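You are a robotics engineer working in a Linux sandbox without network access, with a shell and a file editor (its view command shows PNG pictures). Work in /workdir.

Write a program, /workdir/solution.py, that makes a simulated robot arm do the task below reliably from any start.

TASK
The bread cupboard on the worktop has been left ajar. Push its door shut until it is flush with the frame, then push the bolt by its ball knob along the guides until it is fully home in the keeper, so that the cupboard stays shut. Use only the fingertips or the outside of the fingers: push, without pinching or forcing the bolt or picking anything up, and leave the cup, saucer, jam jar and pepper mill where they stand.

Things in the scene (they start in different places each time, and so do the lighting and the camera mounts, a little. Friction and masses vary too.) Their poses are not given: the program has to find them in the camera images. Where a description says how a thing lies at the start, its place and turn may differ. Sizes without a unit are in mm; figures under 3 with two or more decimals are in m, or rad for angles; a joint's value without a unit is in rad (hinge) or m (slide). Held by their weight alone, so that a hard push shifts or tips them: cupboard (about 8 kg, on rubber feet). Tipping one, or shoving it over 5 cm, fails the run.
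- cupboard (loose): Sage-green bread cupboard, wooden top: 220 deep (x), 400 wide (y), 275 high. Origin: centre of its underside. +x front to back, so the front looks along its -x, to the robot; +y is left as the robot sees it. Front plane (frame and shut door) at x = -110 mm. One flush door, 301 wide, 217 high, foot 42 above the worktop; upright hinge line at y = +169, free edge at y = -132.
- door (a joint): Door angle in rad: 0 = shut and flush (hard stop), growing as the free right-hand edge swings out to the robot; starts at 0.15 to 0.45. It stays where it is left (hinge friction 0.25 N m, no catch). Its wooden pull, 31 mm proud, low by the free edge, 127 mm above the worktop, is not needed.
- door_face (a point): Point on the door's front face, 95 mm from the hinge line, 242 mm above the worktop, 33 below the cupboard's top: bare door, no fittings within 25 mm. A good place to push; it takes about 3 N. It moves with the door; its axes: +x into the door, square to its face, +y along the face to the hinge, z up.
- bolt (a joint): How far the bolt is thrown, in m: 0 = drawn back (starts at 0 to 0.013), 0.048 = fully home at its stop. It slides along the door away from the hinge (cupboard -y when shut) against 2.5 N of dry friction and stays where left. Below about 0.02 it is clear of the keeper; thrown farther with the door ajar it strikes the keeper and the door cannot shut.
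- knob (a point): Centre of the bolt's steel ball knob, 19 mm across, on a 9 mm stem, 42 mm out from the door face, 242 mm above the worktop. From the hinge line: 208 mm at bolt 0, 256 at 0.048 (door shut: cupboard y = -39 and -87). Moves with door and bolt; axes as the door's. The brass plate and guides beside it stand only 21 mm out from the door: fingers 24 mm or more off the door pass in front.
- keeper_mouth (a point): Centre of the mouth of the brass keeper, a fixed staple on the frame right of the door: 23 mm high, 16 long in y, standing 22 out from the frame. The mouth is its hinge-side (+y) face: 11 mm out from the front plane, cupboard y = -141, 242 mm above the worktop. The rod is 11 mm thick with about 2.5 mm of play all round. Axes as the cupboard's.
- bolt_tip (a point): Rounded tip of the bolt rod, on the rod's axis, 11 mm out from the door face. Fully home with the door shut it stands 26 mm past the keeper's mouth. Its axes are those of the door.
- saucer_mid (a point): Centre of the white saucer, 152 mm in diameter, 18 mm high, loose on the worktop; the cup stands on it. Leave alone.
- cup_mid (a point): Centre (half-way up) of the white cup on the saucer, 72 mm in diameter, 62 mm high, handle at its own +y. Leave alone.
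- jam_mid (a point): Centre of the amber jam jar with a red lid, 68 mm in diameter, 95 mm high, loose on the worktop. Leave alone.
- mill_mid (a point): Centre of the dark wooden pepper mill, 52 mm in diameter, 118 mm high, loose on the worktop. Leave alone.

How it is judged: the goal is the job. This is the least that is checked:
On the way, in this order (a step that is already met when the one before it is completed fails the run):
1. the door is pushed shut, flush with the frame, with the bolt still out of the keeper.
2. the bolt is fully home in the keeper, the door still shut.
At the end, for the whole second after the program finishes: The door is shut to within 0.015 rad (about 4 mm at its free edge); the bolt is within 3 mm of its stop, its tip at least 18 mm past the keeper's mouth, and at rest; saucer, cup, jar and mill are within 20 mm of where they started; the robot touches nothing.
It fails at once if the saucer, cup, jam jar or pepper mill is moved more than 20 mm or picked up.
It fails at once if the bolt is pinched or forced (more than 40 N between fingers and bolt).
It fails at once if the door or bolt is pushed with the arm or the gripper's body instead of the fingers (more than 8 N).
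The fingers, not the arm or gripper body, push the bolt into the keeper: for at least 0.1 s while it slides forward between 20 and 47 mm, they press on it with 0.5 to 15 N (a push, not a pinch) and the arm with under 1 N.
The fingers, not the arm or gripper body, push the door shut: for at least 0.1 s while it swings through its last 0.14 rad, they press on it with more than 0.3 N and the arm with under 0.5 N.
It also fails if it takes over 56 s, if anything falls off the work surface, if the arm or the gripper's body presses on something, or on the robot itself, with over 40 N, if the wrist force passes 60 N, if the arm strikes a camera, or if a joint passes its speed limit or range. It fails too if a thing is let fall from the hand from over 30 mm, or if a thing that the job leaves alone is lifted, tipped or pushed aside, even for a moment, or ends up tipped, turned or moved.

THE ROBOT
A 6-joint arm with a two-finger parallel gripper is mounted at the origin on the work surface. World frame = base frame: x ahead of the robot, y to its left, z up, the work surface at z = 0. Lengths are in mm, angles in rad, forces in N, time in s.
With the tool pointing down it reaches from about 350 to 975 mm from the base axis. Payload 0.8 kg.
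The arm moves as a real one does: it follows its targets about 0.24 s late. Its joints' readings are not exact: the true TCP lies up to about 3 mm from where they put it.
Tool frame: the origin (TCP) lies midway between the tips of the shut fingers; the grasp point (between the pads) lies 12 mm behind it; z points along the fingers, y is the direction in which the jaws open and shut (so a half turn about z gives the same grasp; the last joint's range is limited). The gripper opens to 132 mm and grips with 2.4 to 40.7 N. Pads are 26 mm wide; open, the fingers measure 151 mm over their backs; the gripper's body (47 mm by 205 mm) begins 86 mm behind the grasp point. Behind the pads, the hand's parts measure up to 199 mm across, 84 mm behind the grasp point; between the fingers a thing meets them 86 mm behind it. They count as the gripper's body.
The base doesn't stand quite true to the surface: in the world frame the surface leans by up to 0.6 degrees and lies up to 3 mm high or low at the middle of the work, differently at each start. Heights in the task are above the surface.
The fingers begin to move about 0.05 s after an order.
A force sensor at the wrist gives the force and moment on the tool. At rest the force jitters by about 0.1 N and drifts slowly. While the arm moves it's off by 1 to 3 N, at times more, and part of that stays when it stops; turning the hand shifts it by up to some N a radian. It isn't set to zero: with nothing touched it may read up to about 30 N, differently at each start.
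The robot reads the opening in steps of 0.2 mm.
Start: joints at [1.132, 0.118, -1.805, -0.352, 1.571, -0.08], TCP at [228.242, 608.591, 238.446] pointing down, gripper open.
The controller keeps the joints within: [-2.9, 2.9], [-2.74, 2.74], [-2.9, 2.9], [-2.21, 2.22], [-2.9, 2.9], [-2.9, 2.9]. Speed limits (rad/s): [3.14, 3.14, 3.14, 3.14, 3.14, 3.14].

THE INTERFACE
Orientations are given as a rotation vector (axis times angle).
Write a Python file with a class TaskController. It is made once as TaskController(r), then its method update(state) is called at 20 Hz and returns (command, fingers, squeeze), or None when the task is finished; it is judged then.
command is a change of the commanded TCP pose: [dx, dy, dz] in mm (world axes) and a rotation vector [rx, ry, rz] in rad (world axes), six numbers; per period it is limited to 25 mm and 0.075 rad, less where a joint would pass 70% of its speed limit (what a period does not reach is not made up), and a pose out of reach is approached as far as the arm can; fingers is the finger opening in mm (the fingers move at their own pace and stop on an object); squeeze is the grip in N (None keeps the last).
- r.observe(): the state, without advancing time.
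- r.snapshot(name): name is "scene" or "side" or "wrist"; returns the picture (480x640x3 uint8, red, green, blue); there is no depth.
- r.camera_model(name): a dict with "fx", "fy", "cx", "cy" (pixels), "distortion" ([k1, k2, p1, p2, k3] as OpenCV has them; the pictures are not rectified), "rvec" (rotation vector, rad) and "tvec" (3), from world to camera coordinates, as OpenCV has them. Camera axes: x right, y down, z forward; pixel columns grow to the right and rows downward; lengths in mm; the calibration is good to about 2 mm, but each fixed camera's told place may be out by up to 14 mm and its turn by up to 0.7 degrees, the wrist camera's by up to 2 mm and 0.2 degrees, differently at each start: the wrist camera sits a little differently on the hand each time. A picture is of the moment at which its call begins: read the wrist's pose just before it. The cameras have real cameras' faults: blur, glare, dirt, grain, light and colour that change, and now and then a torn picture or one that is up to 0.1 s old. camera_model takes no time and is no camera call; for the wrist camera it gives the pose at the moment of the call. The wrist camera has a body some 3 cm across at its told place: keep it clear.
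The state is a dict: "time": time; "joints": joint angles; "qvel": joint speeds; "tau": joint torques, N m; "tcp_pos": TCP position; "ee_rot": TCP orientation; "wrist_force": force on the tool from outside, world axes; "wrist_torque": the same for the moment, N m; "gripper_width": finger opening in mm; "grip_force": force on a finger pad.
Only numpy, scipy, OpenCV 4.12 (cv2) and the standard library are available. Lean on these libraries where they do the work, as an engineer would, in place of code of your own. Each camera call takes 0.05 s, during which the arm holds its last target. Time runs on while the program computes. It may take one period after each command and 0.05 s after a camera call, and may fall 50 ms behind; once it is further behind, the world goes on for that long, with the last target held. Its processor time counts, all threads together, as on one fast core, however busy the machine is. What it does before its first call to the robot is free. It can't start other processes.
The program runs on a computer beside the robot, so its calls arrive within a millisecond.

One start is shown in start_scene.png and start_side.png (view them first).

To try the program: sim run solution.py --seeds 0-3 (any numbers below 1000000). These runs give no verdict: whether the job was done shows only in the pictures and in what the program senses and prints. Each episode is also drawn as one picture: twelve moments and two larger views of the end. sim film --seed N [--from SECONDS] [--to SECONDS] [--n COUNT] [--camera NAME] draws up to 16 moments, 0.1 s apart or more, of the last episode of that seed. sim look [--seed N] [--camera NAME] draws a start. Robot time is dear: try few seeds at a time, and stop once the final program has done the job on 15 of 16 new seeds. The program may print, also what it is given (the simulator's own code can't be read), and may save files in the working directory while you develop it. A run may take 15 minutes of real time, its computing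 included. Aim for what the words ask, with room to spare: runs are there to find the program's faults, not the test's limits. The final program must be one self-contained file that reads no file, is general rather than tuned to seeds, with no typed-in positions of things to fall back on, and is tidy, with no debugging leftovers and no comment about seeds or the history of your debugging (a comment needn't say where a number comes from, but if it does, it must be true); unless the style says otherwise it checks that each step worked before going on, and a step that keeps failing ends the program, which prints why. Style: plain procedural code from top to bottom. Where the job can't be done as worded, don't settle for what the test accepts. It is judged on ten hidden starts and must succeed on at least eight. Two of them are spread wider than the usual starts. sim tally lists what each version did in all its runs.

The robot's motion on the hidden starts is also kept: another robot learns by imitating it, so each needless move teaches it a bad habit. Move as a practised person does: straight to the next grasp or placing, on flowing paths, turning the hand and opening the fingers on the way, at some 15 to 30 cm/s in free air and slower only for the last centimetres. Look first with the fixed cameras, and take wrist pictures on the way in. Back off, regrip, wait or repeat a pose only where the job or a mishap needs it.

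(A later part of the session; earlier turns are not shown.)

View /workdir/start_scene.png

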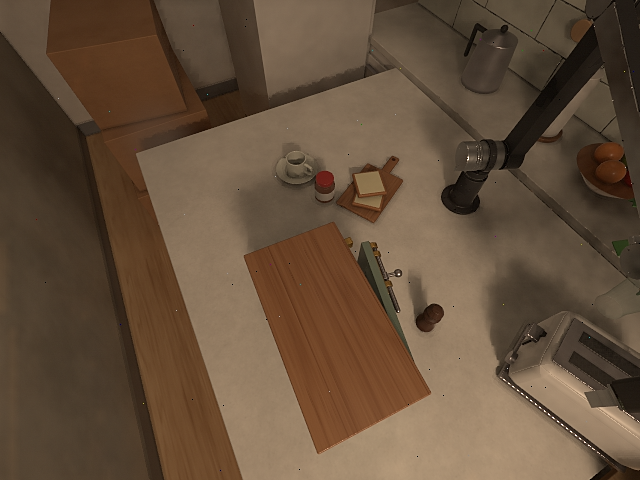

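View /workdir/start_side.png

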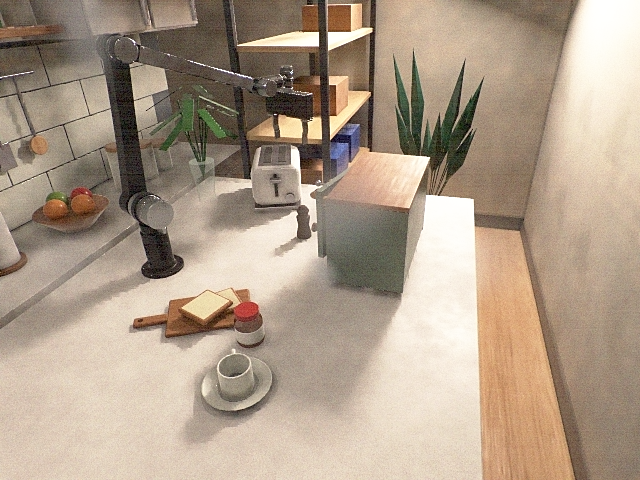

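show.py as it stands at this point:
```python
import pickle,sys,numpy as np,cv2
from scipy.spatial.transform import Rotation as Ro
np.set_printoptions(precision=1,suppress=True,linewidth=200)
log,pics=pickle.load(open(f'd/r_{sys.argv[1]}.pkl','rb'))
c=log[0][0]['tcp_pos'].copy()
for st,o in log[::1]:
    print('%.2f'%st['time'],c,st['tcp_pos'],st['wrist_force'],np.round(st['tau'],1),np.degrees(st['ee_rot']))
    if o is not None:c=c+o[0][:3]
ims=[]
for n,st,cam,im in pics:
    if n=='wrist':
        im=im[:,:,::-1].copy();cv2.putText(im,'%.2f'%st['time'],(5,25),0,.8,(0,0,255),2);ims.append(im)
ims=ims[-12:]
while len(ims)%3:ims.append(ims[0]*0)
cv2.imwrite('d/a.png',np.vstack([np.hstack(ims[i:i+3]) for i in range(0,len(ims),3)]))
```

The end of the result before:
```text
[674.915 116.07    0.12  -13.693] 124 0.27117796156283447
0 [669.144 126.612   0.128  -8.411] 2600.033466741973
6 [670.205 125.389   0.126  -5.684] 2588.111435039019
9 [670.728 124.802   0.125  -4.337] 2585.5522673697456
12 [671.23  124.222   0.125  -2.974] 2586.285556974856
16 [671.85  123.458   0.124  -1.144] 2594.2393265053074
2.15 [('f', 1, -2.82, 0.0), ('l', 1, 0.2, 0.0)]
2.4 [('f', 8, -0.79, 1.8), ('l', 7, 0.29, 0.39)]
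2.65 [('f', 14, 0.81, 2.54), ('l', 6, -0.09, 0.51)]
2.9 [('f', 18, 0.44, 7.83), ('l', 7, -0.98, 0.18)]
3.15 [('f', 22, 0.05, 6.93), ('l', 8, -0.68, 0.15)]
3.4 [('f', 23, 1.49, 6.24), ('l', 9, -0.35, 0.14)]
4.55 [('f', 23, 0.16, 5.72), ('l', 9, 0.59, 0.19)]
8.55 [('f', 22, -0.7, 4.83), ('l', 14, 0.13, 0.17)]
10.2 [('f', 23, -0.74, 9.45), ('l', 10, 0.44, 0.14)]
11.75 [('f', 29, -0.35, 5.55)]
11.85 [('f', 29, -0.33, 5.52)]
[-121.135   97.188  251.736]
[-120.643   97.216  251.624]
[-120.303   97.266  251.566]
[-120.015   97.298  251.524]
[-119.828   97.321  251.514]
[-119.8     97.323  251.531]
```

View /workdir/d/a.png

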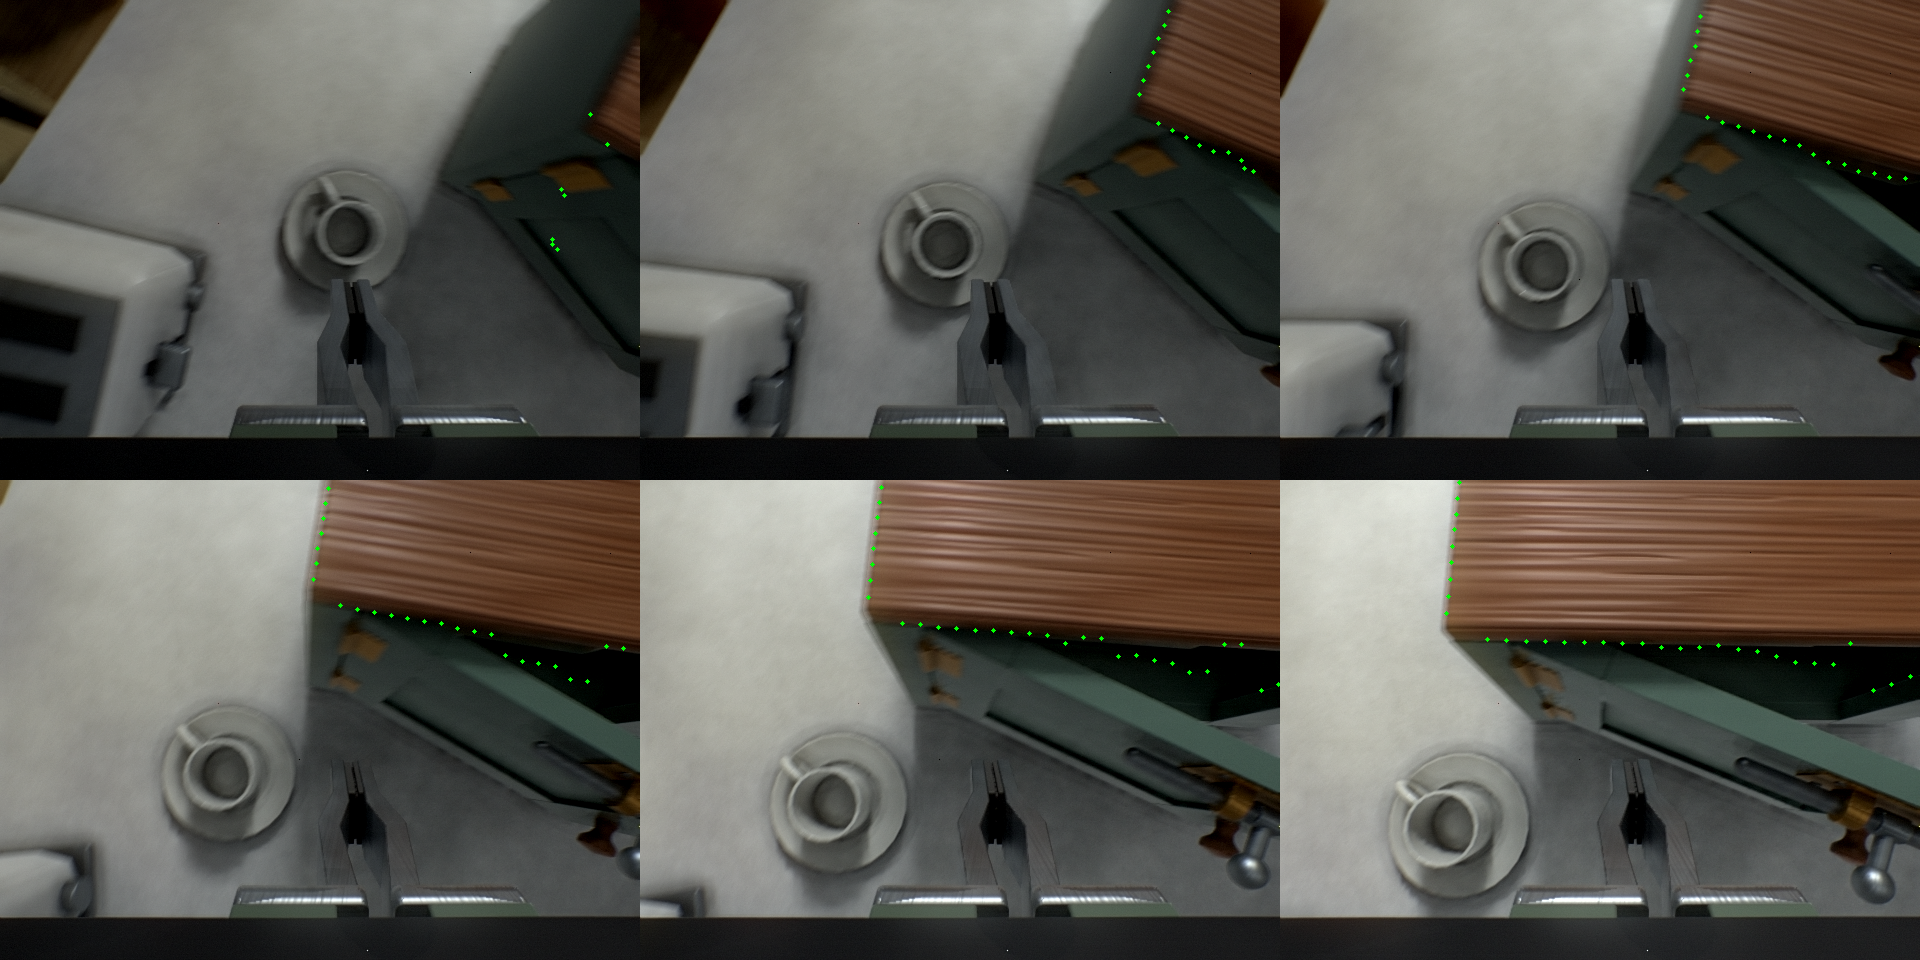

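```bash
cd /workdir; cat > solution.py <<'E'
"""Push the bread cupboard's door shut, then push its bolt home.

The scene camera finds the cupboard's wooden top and the door's angle; wrist pictures taken
on the way in refine the cupboard's pose. The shut fingers, tilted towards the door, push
the door along its arc and then the knob along the door, each until the stop is felt.

Lengths are in mm. A cupboard pose is (x, y, yaw, height of the worktop) in the world.
Paths are laid out in the cupboard's frame, so that they follow the latest pose.
"""
from types import SimpleNamespace

import cv2
import numpy as np
from scipy.interpolate import BPoly
from scipy.optimize import least_squares
from scipy.spatial.transform import Rotation, Slerp

cv2.setNumThreads(1)

# The cupboard
HALF_DEPTH, HALF_WIDTH, TOP_Z, TOP_THICKNESS = 110.0, 200.0, 275.0, 10.0
HINGE_Y, DOOR_TOP_Z = 169.0, 259.0
PUSH_ALONG, BOLT_Z = 95.0, 242.0
KNOB_ALONG, KNOB_OUT, KNOB_RADIUS, THROW = 208.0, 42.0, 9.5, 48.0

# The robot
PERIOD = 0.05
START_POS = np.array([228.242, 608.591, 238.446])
START_ROT = Rotation.from_euler("xz", [np.pi, 1.212])
TILT = 0.42                     # fingers lean towards the door, so only their tips meet it
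TIP_LEAD, TIP_RISE = 11.0, 5.0  # leading edge of the tilted fingertips, from the TCP
FINGER_BACK = 9.5               # outside of a shut finger, from the TCP
SLIDE_OUT, SLIDE_Z = 39.0, 230.0  # TCP with the knob on the flat of the finger's back

# Speeds (mm/s, mm/s^2) and forces (N)
CRUISE, TRANSFER, PUSH, CREEP, ACCELERATION = 240.0, 150.0, 40.0, 7.0, 450.0
STOP_FORCE, JAM_FORCE = 7.5, 16.0
TRIES = 3


class Failure(Exception):
    """A step that cannot be completed."""


# ---------------------------------------------------------------- geometry

def to_world(pose, points):
    return np.asarray(points) @ Rotation.from_euler("z", pose[2]).as_matrix().T + pose[[0, 1, 3]]


def to_cupboard(pose, points):
    return (np.asarray(points) - pose[[0, 1, 3]]) @ Rotation.from_euler("z", pose[2]).as_matrix()


def on_door(angle, along, out, z):
    """Cupboard coordinates of the point `along` from the hinge and `out` from the door's face."""
    s, c = np.sin(angle), np.cos(angle)
    x, y = -HALF_DEPTH - along * s - out * c, HINGE_Y - along * c + out * s
    return np.stack(np.broadcast_arrays(x, y, z), axis=-1)


def curve(*control_points):
    """Points along a Bezier curve."""
    return BPoly(np.array(control_points, float)[:, None], [0, 1])(np.linspace(0, 1, 150))


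# ---------------------------------------------------------------- vision

def intrinsics(camera):
    return np.array([[camera["fx"], 0, camera["cx"]], [0, camera["fy"], camera["cy"]], [0, 0, 1]])


def sample(image, camera, points):
    """Values of a float image at a grid of world points; NaN where they are out of view."""
    local = points.reshape(-1, 3) @ cv2.Rodrigues(camera["rvec"])[0].T + camera["tvec"]
    pixels = cv2.projectPoints(local, np.zeros(3), np.zeros(3), intrinsics(camera),
                               camera["distortion"])[0][:, 0]
    pixels[np.hypot(local[:, 0], local[:, 1]) > 1.3 * local[:, 2]] = -10
    grid = pixels.reshape(*points.shape[:2], 2).astype(np.float32)
    return cv2.remap(image, grid, None, cv2.INTER_LINEAR, borderValue=(np.nan,) * 4)


def camera_place(camera):
    return -cv2.Rodrigues(camera["rvec"])[0].T @ camera["tvec"]


def at_height(origin, points, z):
    """Where the sight lines from origin through points cross the height z."""
    sight = points - origin
    return origin + sight * ((z - origin[..., 2]) / sight[..., 2])[..., None]


def redness(picture):
    """High on the wood, near zero on the worktop, low on the green paint, in any brightness."""
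    smooth = cv2.GaussianBlur(cv2.medianBlur(picture, 3).astype(np.float32), (0, 0), 0.8) + 15
    return np.log(smooth[..., 0] / smooth[..., 1])


def search_top(camera, red):
    """Rough pose: the rectangle of the top's size that is reddest against its surroundings."""
    step, half, rim = 6.0, 43, 24.0
    x, y = np.meshgrid(np.arange(150, 1200, step), np.arange(-700, 700, step))
    plan = np.nan_to_num(sample(red, camera, np.dstack([x, y, np.full_like(x, TOP_Z)])))
    u, v = np.meshgrid(*[np.arange(-half, half + 1) * step] * 2)
    found = []
    for yaw in np.arange(-0.8, 0.81, 0.05):
        s, c = np.sin(yaw), np.cos(yaw)
        beyond = np.maximum(abs(u * c + v * s) - HALF_DEPTH, abs(v * c - u * s) - HALF_WIDTH)
        inside, around = abs(beyond + rim / 2) < rim / 2, abs(beyond - rim / 2) < rim / 2
        template = (inside / inside.sum() - around / around.sum()).astype(np.float32)
        _, score, _, (i, j) = cv2.minMaxLoc(cv2.matchTemplate(plan, template, cv2.TM_CCORR))
        found.append((score, x[0, i + half], y[j + half, 0], yaw, 0.0))
    return np.array(max(found)[1:])


def top_edges(camera, red, pose, reach):
    """Sightings of the top's outline within `reach` of where the pose puts it.

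    Each row holds the camera's place, a world point on the sight line, and the edge's
    outward normal in the cupboard's frame.
    """
    normals = np.repeat([[-1.0, 0, 0], [1, 0, 0], [0, 1, 0], [0, -1, 0]], [32, 32, 22, 22], axis=0)
    along = np.r_[np.tile(np.linspace(-185, 185, 32), 2), np.tile(np.linspace(-95, 95, 22), 2)]
    outline = normals * [HALF_DEPTH, HALF_WIDTH, 0] + abs(normals[:, [1, 0, 2]]) * along[:, None]
    offsets = np.linspace(-reach, reach, 81)
    points = to_world(pose, outline[:, None] + offsets[:, None] * normals[:, None] + [0, 0, TOP_Z])
    profiles = cv2.blur(sample(red, camera, points).T.copy(), (1, 1)).T
    wood, other = profiles[:, :8].mean(axis=1), np.percentile(profiles, 10, axis=1)
    last = np.cumsum(profiles - (wood + other)[:, None] / 2, axis=1).argmax(axis=1)
    rows = np.flatnonzero((wood - other > 0.08) & (last > 8) & (last < 76))
    seen = (points[rows, last[rows]] + points[rows, last[rows] + 1]) / 2
    return np.c_[np.tile(camera_place(camera), (len(rows), 1)), seen, normals[rows]]


def edge_errors(pose, edges):
    """How far outside the top's silhouette each sighting lies."""
    origin, seen, normals = to_cupboard(pose, edges[:, :3]), to_cupboard(pose, edges[:, 3:6]), edges[:, 6:]
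    upper, lower = [(at_height(origin, seen, z) * normals).sum(axis=1)
                    for z in (TOP_Z, TOP_Z - TOP_THICKNESS)]
    return np.minimum(upper, lower) - abs(normals) @ [HALF_DEPTH, HALF_WIDTH, 0]


def fit_pose(edges, start, prior, spread):
    """The pose that fits the sightings best, given a prior pose and its spread."""
    def residuals(pose):
        return np.r_[edge_errors(pose, edges), (pose - prior) / spread]
    return least_squares(residuals, start, loss="soft_l1", x_scale=[1, 1, 0.005, 1],
                         ftol=1e-4, max_nfev=25).x


def door_angle(camera, red, pose):
    """The angle at which the door's green upper edge stands out most, and its contrast."""
    angles, along = np.arange(0.05, 0.65, 0.005), np.linspace(150, 290, 20)

    def strip(outs):
        return np.mean([sample(red, camera, to_world(pose, on_door(angles[:, None], along, out, DOOR_TOP_Z)))
                        for out in outs], axis=0)
    contrast = np.nan_to_num(np.median(strip([4, 9]) - strip([-4, -9]), axis=1))
    return angles[contrast.argmax()], contrast.max()


def survey(r):
    """The cupboard's pose and the door's angle, from the scene camera."""
    for _ in range(2 * TRIES):
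        camera, red = r.camera_model("scene"), redness(r.snapshot("scene"))
        pose = search_top(camera, red)
        edges = top_edges(camera, red, pose, 20.0)
        pose = fit_pose(edges, pose, pose, [20, 20, 0.1, 5])
        angle, contrast = door_angle(camera, red, pose)
        print("survey", pose, angle, contrast, np.sum(abs(edge_errors(pose, edges)) < 2.5))
        if np.sum(abs(edge_errors(pose, edges)) < 2.5) >= 70 and contrast > 0.04:
            # The top's apparent height is mostly the camera's error: the worktop is near z = 0.
            return np.r_[pose[:3], 0.0], angle
    raise Failure("the cupboard and its door were not found in the scene picture")


def refine_pose(job):
    """Take a wrist picture and refit the cupboard's pose to all wrist sightings so far."""
    camera, red = job.r.camera_model("wrist"), redness(job.r.snapshot("wrist"))
    edges = top_edges(camera, red, job.pose, 35.0 if len(job.edges) < 60 else 20.0)
    if len(edges) >= 12:
        job.edges = np.vstack([job.edges, edges])
        job.pose = fit_pose(job.edges, job.pose, job.rough_pose, [10, 10, 0.01, 1.0])
        print("%.2f" % job.r.observe()["time"], len(edges), job.pose)


# ---------------------------------------------------------------- motion

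def hand_rotation(pose):
    return Rotation.from_euler("xyz", [np.pi, -TILT, pose[2]])


def fingertips(job):
    """The measured TCP in the cupboard's frame."""
    return to_cupboard(job.pose, job.r.observe()["tcp_pos"])


def command(job, position, rotation):
    """One period's command towards a world pose, fingers shut."""
    move, turn = position - job.position, (rotation * job.rotation.inv()).as_rotvec()
    move *= 24.5 / max(np.linalg.norm(move), 24.5)
    turn *= 0.07 / max(np.linalg.norm(turn), 0.07)
    job.position, job.rotation = job.position + move, Rotation.from_rotvec(turn) * job.rotation
    return np.r_[move, turn], 0.0, 10.0


def follow(job, legs):
    """Commands along a chain of (points, speed limit) legs, without stopping between them.

    Yields each command with the index of the current leg and the distance left in it.
    """
    points = np.vstack([leg for leg, _ in legs])
    limit = np.concatenate([np.full(len(leg), speed) for leg, speed in legs])
    distance = np.r_[0, np.cumsum(np.linalg.norm(np.diff(points, axis=0), axis=1))]
    ends = distance[np.cumsum([len(leg) for leg, _ in legs]) - 1]
    limit[[0, -1]] = np.minimum(limit[[0, -1]], 20.0)
    speed = np.sqrt(np.min(limit ** 2 + 2 * ACCELERATION * abs(distance[:, None] - distance), axis=1))
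    times = np.r_[0, np.cumsum(2 * np.diff(distance) / (speed[1:] + speed[:-1]))]
    first_rotation, clock, before = job.rotation, 0.0, job.r.observe()["time"] - PERIOD
    while clock < times[-1]:
        now = job.r.observe()["time"]
        clock, before = clock + min(now - before, 2 * PERIOD), now
        done = np.interp(clock, times, distance)
        leg = min(np.searchsorted(ends, done), len(legs) - 1)
        point = [np.interp(done, distance, axis) for axis in points.T]
        job.steered += 0.3 * (job.pose - job.steered)
        turned = np.sin(np.pi / 2 * min(done / (0.8 * ends[0]), 1.0))
        rotation = Slerp([0, 1], Rotation.concatenate([first_rotation, hand_rotation(job.steered)]))(turned)
        yield command(job, to_world(job.steered, point), rotation), leg, ends[leg] - done


def aim(job):
    """The commanded TCP in the cupboard's frame."""
    return to_cupboard(job.steered, job.position)


def resistance(job, direction):
    """The wrist force against a direction of the cupboard's frame; not zeroed."""
    return -job.r.observe()["wrist_force"] @ Rotation.from_euler("z", job.pose[2]).apply(direction)


def shut_door(job, angle):
    def at(angles):
        return on_door(angles, PUSH_ALONG, TIP_LEAD, BOLT_Z - TIP_RISE)
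    start, gate, near, slow, past = aim(job), at(angle + 0.13), at(angle + 0.12), 0.04, -0.1
    inward = (near - gate) / np.linalg.norm(near - gate)
    legs = [(curve(start, start + (gate - start) * 0.1 + [0, 0, 70], gate - 130 * inward + [0, 0, 50], gate), CRUISE),
            (at(np.linspace(angle + 0.13, slow, 60)), PUSH),
            (at(np.linspace(slow, past, 30)), CREEP)]
    free = []
    for tick, (order, leg, left) in enumerate(follow(job, legs)):
        yield order
        force = resistance(job, [1, 0, 0])
        if leg == 0:
            free.append(force)
            if left < 190 and tick % 2 == 0:
                refine_pose(job)
            continue
        force -= np.median(free[-5:])
        gap = -HALF_DEPTH - TIP_LEAD - fingertips(job)[0]
        if force > (STOP_FORCE if gap < 6 else JAM_FORCE):
            print("door stop %.2f" % job.r.observe()["time"], gap, force)
            return gap
    raise Failure("no stop")


def throw_bolt(job, gap):
    def at(bolt):
        return on_door(0.0, KNOB_ALONG - KNOB_RADIUS - FINGER_BACK + bolt, SLIDE_OUT, SLIDE_Z)
    start, gate = aim(job), at(-10.0)
    corner = np.array([gate[0] - 6, start[1], gate[2]])
    legs = [(curve(start, corner, corner, gate + [0, 40, 0], gate), TRANSFER),
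            (at(np.linspace(-10, THROW - 4, 40)), PUSH),
            (at(np.linspace(THROW - 4, THROW + 14, 20)), CREEP)]
    free = []
    for tick, (order, leg, left) in enumerate(follow(job, legs)):
        yield order
        force = resistance(job, [0, -1, 0])
        bolt = at(0.0)[1] - fingertips(job)[1]
        if bolt < -8:
            free.append(force)
            if bolt > -60 and tick % 3 == 0:
                job.r.snapshot("wrist")
            continue
        force -= np.median(free[-5:])
        if force > (STOP_FORCE if bolt > THROW - 7 else JAM_FORCE):
            print("bolt stop %.2f" % job.r.observe()["time"], bolt, force)
            return bolt
    raise Failure("no stop")


def perform(r):
    pose, angle = survey(r)
    job = SimpleNamespace(r=r, rough_pose=pose, pose=pose, steered=pose.copy(), edges=np.empty((0, 9)),
                          position=START_POS, rotation=START_ROT)
    gap = yield from shut_door(job, angle)
    yield from throw_bolt(job, gap)
    start = aim(job)
    for order, _, _ in follow(job, [(curve(start, start + [0, 25, 0], start + [-15, 25, 45]), TRANSFER)]):
        yield order
    for _ in range(6):
        yield command(job, job.position, job.rotation)
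    r.snapshot("wrist")
    print("pose", repr(job.pose))


class TaskController:
    def __init__(self, r):
        self.commands = perform(r)

    def update(self, state):
        try:
            return next(self.commands, None)
        except Failure as reason:
            print("Stopped:", reason)
            return None
E
sed -i 's/profiles = cv2.blur(sample(red, camera, points).T.copy(), (1, 1)).T/profiles = sample(red, camera, points)/' solution.py
cat > t5.py <<'E'
from solution import *
import pickle,glob,time
class R:
    def camera_model(s,n):return d[n][0]
    def snapshot(s,n):return d[n][1]
for f in sorted(glob.glob('d/p_*.pkl')):
    d=pickle.load(open(f,'rb'));t=time.process_time();survey(R());print(time.process_time()-t)
E
python3 t5.py; cat solution.py rec.py > dev.py; sim run dev.py --seeds 0-1
```

```text
survey [ 6.94314260e+02  6.10183487e+00 -1.61945952e-01  7.79173087e+00] 0.34499999999999986 0.2001863 106
0.051404070000000024
survey [ 6.74997542e+02  1.16119557e+02  1.20448687e-01 -1.32813145e+01] 0.38499999999999984 0.13871793 106
0.04651002000000015
survey [ 6.81640706e+02 -6.17580536e+01 -1.97575005e-01 -1.29084082e-02] 0.3949999999999998 0.17609422 107
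0.043344649999999874
survey [6.56100348e+02 1.63936158e+02 2.06668631e-01 1.82121125e+00] 0.3999999999999998 0.17028563 106
0.04078322999999995
survey [ 6.42526014e+02  1.81676700e+01 -1.13700230e-01 -5.71663957e+00] 0.24499999999999988 0.17848499 103
0.04918817000000009
survey [ 6.87239690e+02  8.99030579e+01 -1.61980002e-01 -1.80307387e+01] 0.32999999999999985 0.18779404 105
0.04250851
survey [ 6.83155171e+02  1.42476195e+02  8.56761669e-02 -7.66245964e+00] 0.2599999999999999 0.18156452 105
0.039139000000000035
survey [ 6.12039804e+02  1.11996394e+02 -7.75633950e-02  3.84168393e-01] 0.16999999999999993 0.18906558 103
0.04638030999999998
seed 0: ran (13.3 s)
  peaks (forces smoothed over 0.04 s; joint_speed as a share of its limit): {'wrist_N': 12.45, 'joint_speed': 0.3}
  printed:
    key 453611
    survey [ 6.81640706e+02 -6.17580536e+01 -1.97575005e-01 -1.29084082e-02] 0.3949999999999998 0.17609422 107
    3.00 20 [ 6.78954110e+02 -5.83663156e+01 -2.51646311e-01  4.96746264e-01]
    3.15 22 [ 6.82583687e+02 -5.72402566e+01 -2.29240948e-01  1.12230062e+00]
    door stop 6.05 -5.728581518801008 9.486703796761468
    bolt stop 10.90 49.312127066320585 7.56972169217855
    pose array([ 6.82583687e+02, -5.72402566e+01, -2.29240948e-01,  1.12230062e+00])
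seed 1: ran (12.35 s)
  peaks (forces smoothed over 0.04 s; joint_speed as a share of its limit): {'wrist_N': 12.97, 'joint_speed': 0.22}
  printed:
    key 449426
    survey [ 6.74997542e+02  1.16119557e+02  1.20448687e-01 -1.32813145e+01] 0.38499999999999984 0.13871793 106
    2.35 16 [6.58321698e+02 1.16896688e+02 6.06957182e-02 2.42923418e-01]
    2.50 22 [6.61879098e+02 1.18101081e+02 8.31591257e-02 3.53002400e-01]
    2.65 24 [6.66747685e+02 1.21088701e+02 1.11053024e-01 2.20892002e-01]
    door stop 5.20 -3.526554526388992 9.433526955412637
    bolt stop 9.95 48.85578508500937 7.555167684453044
    pose array([6.66747685e+02, 1.21088701e+02, 1.11053024e-01, 2.20892002e-01])
seed 0 drawn, picture: /workdir/pics/film_11_0.png
seed 1 drawn, picture: /workdir/pics/film_11_1.png
2 run
```

View /workdir/pics/film_11_0.png

```bash
cd /workdir; cat > show.py <<'E'
import pickle,sys,numpy as np,cv2
from solution import *
np.set_printoptions(precision=1,suppress=True,linewidth=200)
log,pics=pickle.load(open(f'd/r_{sys.argv[1]}.pkl','rb'))
pose=np.array(eval(sys.argv[2]));t0=float(sys.argv[3]);stp=int(sys.argv[4])
c=START_POS.copy();Rz=Rotation.from_euler('z',-pose[2])
for i,(st,o) in enumerate(log):
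    if st['time']>t0 and i%stp==0:print('%.2f'%st['time'],to_cupboard(pose,c),to_cupboard(pose,st['tcp_pos']),Rz.apply(st['wrist_force']))
    if o is not None:c=c+o[0][:3]
ims=[]
for n,st,cam,im in pics:
    if n=='wrist':
        im=im[:,:,::-1].copy();cv2.putText(im,'%.2f'%st['time'],(5,25),0,.8,(0,0,255),2);ims.append(im)
ims=ims[-12:]
while len(ims)%3:ims.append(ims[0]*0)
cv2.imwrite('d/a.png',np.vstack([np.hstack(ims[i:i+3]) for i in range(0,len(ims),3)]))
E
python3 show.py 453611 "[682.6,-57.2,-.229,1.1]" 2.3 2
```

View /workdir/d/a.png

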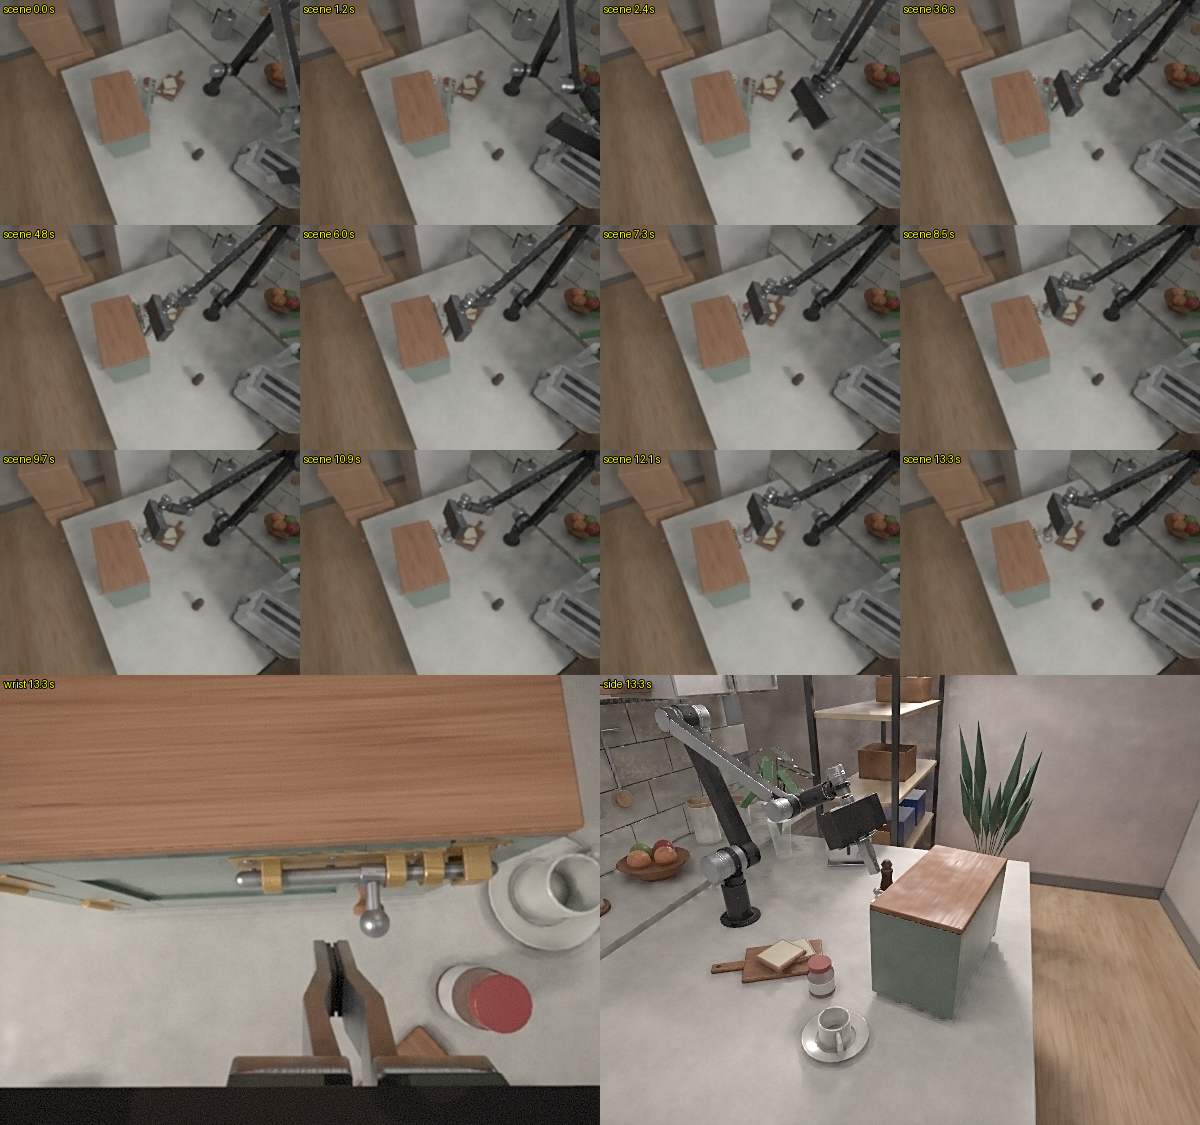

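```text
2.45 [-255.7  159.2  263. ] [-294.9  204.1  276. ] [ 5.1  2.6 -6.6]
2.60 [-230.5  134.2  256.9] [-271.   180.1  273.3] [ 5.2  2.2 -6.4]
2.75 [-205.4  110.9  249.6] [-244.2  152.5  268.3] [ 5.7  2.9 -6.7]
2.90 [-185.8   94.3  242.7] [-219.2  126.5  260. ] [ 6.2  1.9 -5.6]
3.05 [-173.    88.5  237.7] [-199.2  104.1  248.1] [ 5.9  1.9 -5.8]
3.20 [-166.2   87.9  236.4] [-183.2   91.8  240.7] [ 5.6  1.5 -6.4]
3.30 [-162.2   87.1  236.7] [-175.3   89.9  238.7] [ 5.5  2.  -6.6]
3.40 [-158.4   85.7  236.9] [-169.1   88.2  237.3] [ 5.4  1.6 -6.2]
3.50 [-154.8   84.1  237. ] [-164.1   87.4  237.2] [ 5.6  2.2 -6.5]
3.60 [-151.1   82.5  237. ] [-159.9   86.3  237.1] [ 5.2  1.9 -6.7]
3.70 [-147.4   80.9  237. ] [-156.    84.8  237. ] [ 5.4  1.9 -6.3]
3.80 [-143.7   79.4  237. ] [-153.    84.1  236.7] [-0.4  0.5 -3.4]
3.90 [-139.9   78.1  237. ] [-150.7   86.7  236.5] [ 5.5  1.2 -6.9]
4.00 [-136.1   77.   237. ] [-147.7   88.4  236.5] [-2.6  2.7 -3. ]
4.10 [-132.2   76.   237. ] [-143.3   86.7  236.7] [ 4.   3.7 -6. ]
4.20 [-128.3   75.1  237. ] [-139.3   85.6  236.6] [ 2.4  4.6 -5.1]
4.30 [-125.1   74.6  237. ] [-135.3   84.6  236.6] [ 2.9  5.9 -5.7]
4.40 [-124.2   74.4  237. ] [-131.1   80.8  236.1] [ 2.3  5.6 -6. ]
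4.50 [-123.5   74.3  237. ] [-127.3   75.4  236. ] [ 3.8  4.  -6.6]
4.60 [-122.8   74.2  237. ] [-125.    73.3  236.2] [ 3.9  4.  -6.7]
4.70 [-122.1   74.1  237. ] [-124.1   73.2  236.1] [ 2.7  3.9 -6.3]
4.80 [-121.5   74.   237. ] [-123.3   73.2  236.2] [ 3.1  3.9 -6.9]
4.90 [-120.8   74.   237. ] [-122.6   73.2  236.2] [ 3.   3.8 -6.9]
5.00 [-120.1   73.9  237. ] [-121.9   73.2  236.2] [ 2.8  3.6 -6.9]
5.10 [-119.4   73.8  237. ] [-121.2   73.1  236.2] [ 2.7  3.4 -7.2]
5.20 [-118.7   73.7  237. ] [-120.5   73.1  236.2] [ 2.6  3.1 -7.3]
5.30 [-118.    73.7  237. ] [-119.8   73.1  236.2] [ 2.9  3.3 -7.4]
5.40 [-117.3   73.6  237. ] [-119.1   73.   236.3] [ 2.5  3.3 -7.5]
5.50 [-116.6   73.6  237. ] [-118.4   73.   236.3] [ 2.5  2.9 -7.6]
5.60 [-115.9   73.5  237. ] [-117.7   73.   236.3] [ 2.5  2.8 -7.6]
5.70 [-115.2   73.5  237. ] [-117.    73.1  236.3] [ 2.4  2.9 -7.7]
5.80 [-114.5   73.5  237. ] [-116.3   73.1  236.3] [ 2.6  2.9 -7.9]
5.90 [-113.8   73.4  237. ] [-115.6   73.1  236.3] [ 1.8  2.6 -7.4]
6.00 [-113.1   73.4  237. ] [-115.4   73.2  236.2] [-1.6  2.1 -5.7]
6.10 [-114.3   73.4  236.8] [-115.2   73.2  236.2] [-5.4  1.6 -4.1]
6.20 [-120.7   73.4  235.7] [-115.1   73.2  236.1] [-6.6  1.2 -3.5]
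6.30 [-131.5   73.   233.9] [-115.2   73.2  236.2] [-4.   1.5 -5.4]
6.40 [-145.2   68.8  231.6] [-115.9   71.1  239.2] [ 4.9  2.6 -7.9]
6.50 [-150.7   55.4  230.4] [-121.4   66.3  244.5] [ 5.6  1.9 -5.1]
6.60 [-150.9   40.4  230.1] [-135.7   62.4  236.8] [ 5.2  1.3 -6.9]
6.70 [-150.2   25.4  230. ] [-144.7   59.2  234.6] [ 5.7  4.3 -5.8]
6.80 [-149.5   10.5  230. ] [-147.2   42.3  232.9] [ 5.3  1.8 -6.4]
6.95 [-149.    -5.7  230. ] [-148.6   21.3  231.5] [ 5.2  1.7 -5.9]
7.05 [-149.  -11.  230.] [-148.4    8.5  231.1] [ 5.7  1.5 -5.8]
7.20 [-149.  -17.  230.] [-148.2   -7.6  230.6] [ 5.4  2.  -6.3]
7.30 [-149.  -21.  230.] [-148.   -16.6  230.6] [ 5.5  0.9 -6.4]
7.40 [-149.  -25.  230.] [-148.6  -16.   230.3] [ 5.6  2.5 -5.9]
7.50 [-149.  -29.  230.] [-148.9  -19.4  230.2] [ 5.7  2.  -6.1]
7.60 [-149.  -33.  230.] [-149.1  -22.8  230.1] [ 5.6  2.1 -6.4]
7.70 [-149.  -37.  230.] [-149.1  -26.9  230.1] [ 5.5  2.2 -6.4]
7.80 [-149.  -41.  230.] [-149.1  -31.2  230.1] [ 5.7  2.3 -6.2]
7.90 [-149.  -45.  230.] [-149.1  -32.7  230.1] [ 5.8  3.  -6.2]
8.00 [-149.  -49.  230.] [-149.6  -32.8  230.1] [ 4.6  3.5 -5.7]
8.10 [-149.  -53.  230.] [-149.6  -35.1  230.2] [ 5.2  5.8 -5.7]
8.20 [-149.  -57.  230.] [-149.3  -42.3  230.1] [ 5.4  4.8 -6.1]
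8.30 [-149.  -61.  230.] [-149.1  -48.3  230.1] [ 6.4  4.8 -6.4]
8.40 [-149.   -63.8  230. ] [-148.9  -54.1  230.1] [ 6.7  4.7 -6.4]
8.50 [-149.   -64.7  230. ] [-148.9  -59.5  230. ] [ 7.2  4.9 -6.8]
8.60 [-149.   -65.4  230. ] [-148.9  -62.8  230. ] [ 7.1  4.4 -6.9]
8.70 [-149.   -66.1  230. ] [-149.   -64.5  230. ] [ 7.   4.5 -6.7]
8.80 [-149.   -66.8  230. ] [-149.   -65.5  230. ] [ 7.1  4.6 -6.8]
8.90 [-149.   -67.5  230. ] [-149.   -66.1  230. ] [ 6.9  4.5 -6.9]
9.00 [-149.   -68.2  230. ] [-149.   -66.7  230. ] [ 6.9  4.4 -6.7]
9.10 [-149.   -68.9  230. ] [-149.   -67.4  230. ] [ 6.8  4.5 -6.8]
9.20 [-149.   -69.6  230. ] [-149.  -68.  230.] [ 7.   4.4 -6.8]
9.30 [-149.   -70.3  230. ] [-149.   -68.7  230. ] [ 7.   4.5 -6.7]
9.40 [-149.  -71.  230.] [-149.  -69.  230.] [ 7.1  4.7 -6.7]
9.50 [-149.   -71.7  230. ] [-149.   -69.1  230. ] [ 6.8  5.1 -6.9]
9.60 [-149.   -72.4  230. ] [-149.   -69.1  230. ] [ 6.9  5.4 -6.6]
9.70 [-149.   -73.1  230. ] [-149.   -69.1  230. ] [ 6.7  5.8 -6.6]
9.80 [-149.   -73.8  230. ] [-149.   -69.2  230. ] [ 6.6  6.2 -6.7]
9.90 [-149.   -74.5  230. ] [-149.   -69.2  230. ] [ 6.2  6.6 -6.5]
10.00 [-149.   -75.2  230. ] [-149.   -69.2  230.1] [ 6.2  6.8 -6.3]
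10.10 [-149.   -75.9  230. ] [-149.   -69.2  230.1] [ 5.9  7.2 -6.1]
10.20 [-149.   -76.6  230. ] [-149.   -69.2  230.1] [ 5.9  7.5 -6.2]
10.30 [-149.   -77.3  230. ] [-149.   -69.2  230.1] [ 5.9  7.7 -6.1]
10.40 [-149.  -78.  230.] [-149.   -69.2  230.1] [ 5.6  8.2 -6.1]
10.50 [-149.   -78.7  230. ] [-149.   -69.3  230.1] [ 5.6  8.5 -6. ]
10.60 [-149.   -79.4  230. ] [-149.   -69.3  230.1] [ 5.7  8.8 -5.9]
10.70 [-149.   -80.1  230. ] [-149.   -69.3  230.2] [ 5.8  9.  -6. ]
10.80 [-149.   -80.8  230. ] [-149.   -69.3  230.2] [ 5.5  9.2 -6.1]
10.90 [-149.   -81.5  230. ] [-148.9  -69.3  230.2] [ 5.7  9.6 -5.9]
11.00 [-149.1  -77.2  230.4] [-148.9  -69.3  230.2] [ 5.8  9.8 -6.3]
11.10 [-150.2  -69.3  233.7] [-148.9  -69.3  230.2] [ 6.   9.5 -6.3]
11.20 [-153.6  -61.5  243.6] [-149.6  -69.2  230.3] [ 7.7  8.4 -7.5]
11.30 [-158.   -57.7  257. ] [-152.7  -69.9  231. ] [ 7.8  5.3 -8. ]
11.40 [-161.5  -56.6  267.4] [-158.3  -71.7  234.6] [ 5.7  2.2 -8.1]
11.50 [-163.5  -56.5  273.5] [-160.7  -70.9  247. ] [ 5.7  1.5 -7.2]
11.60 [-164.   -56.5  275. ] [-163.1  -67.4  257.8] [ 5.2  1.7 -6.1]
11.70 [-164.   -56.5  275. ] [-164.3  -64.   265.6] [ 5.4  1.5 -6.1]
11.80 [-164.   -56.5  275. ] [-164.4  -61.5  270.8] [ 5.7  1.8 -6. ]
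```

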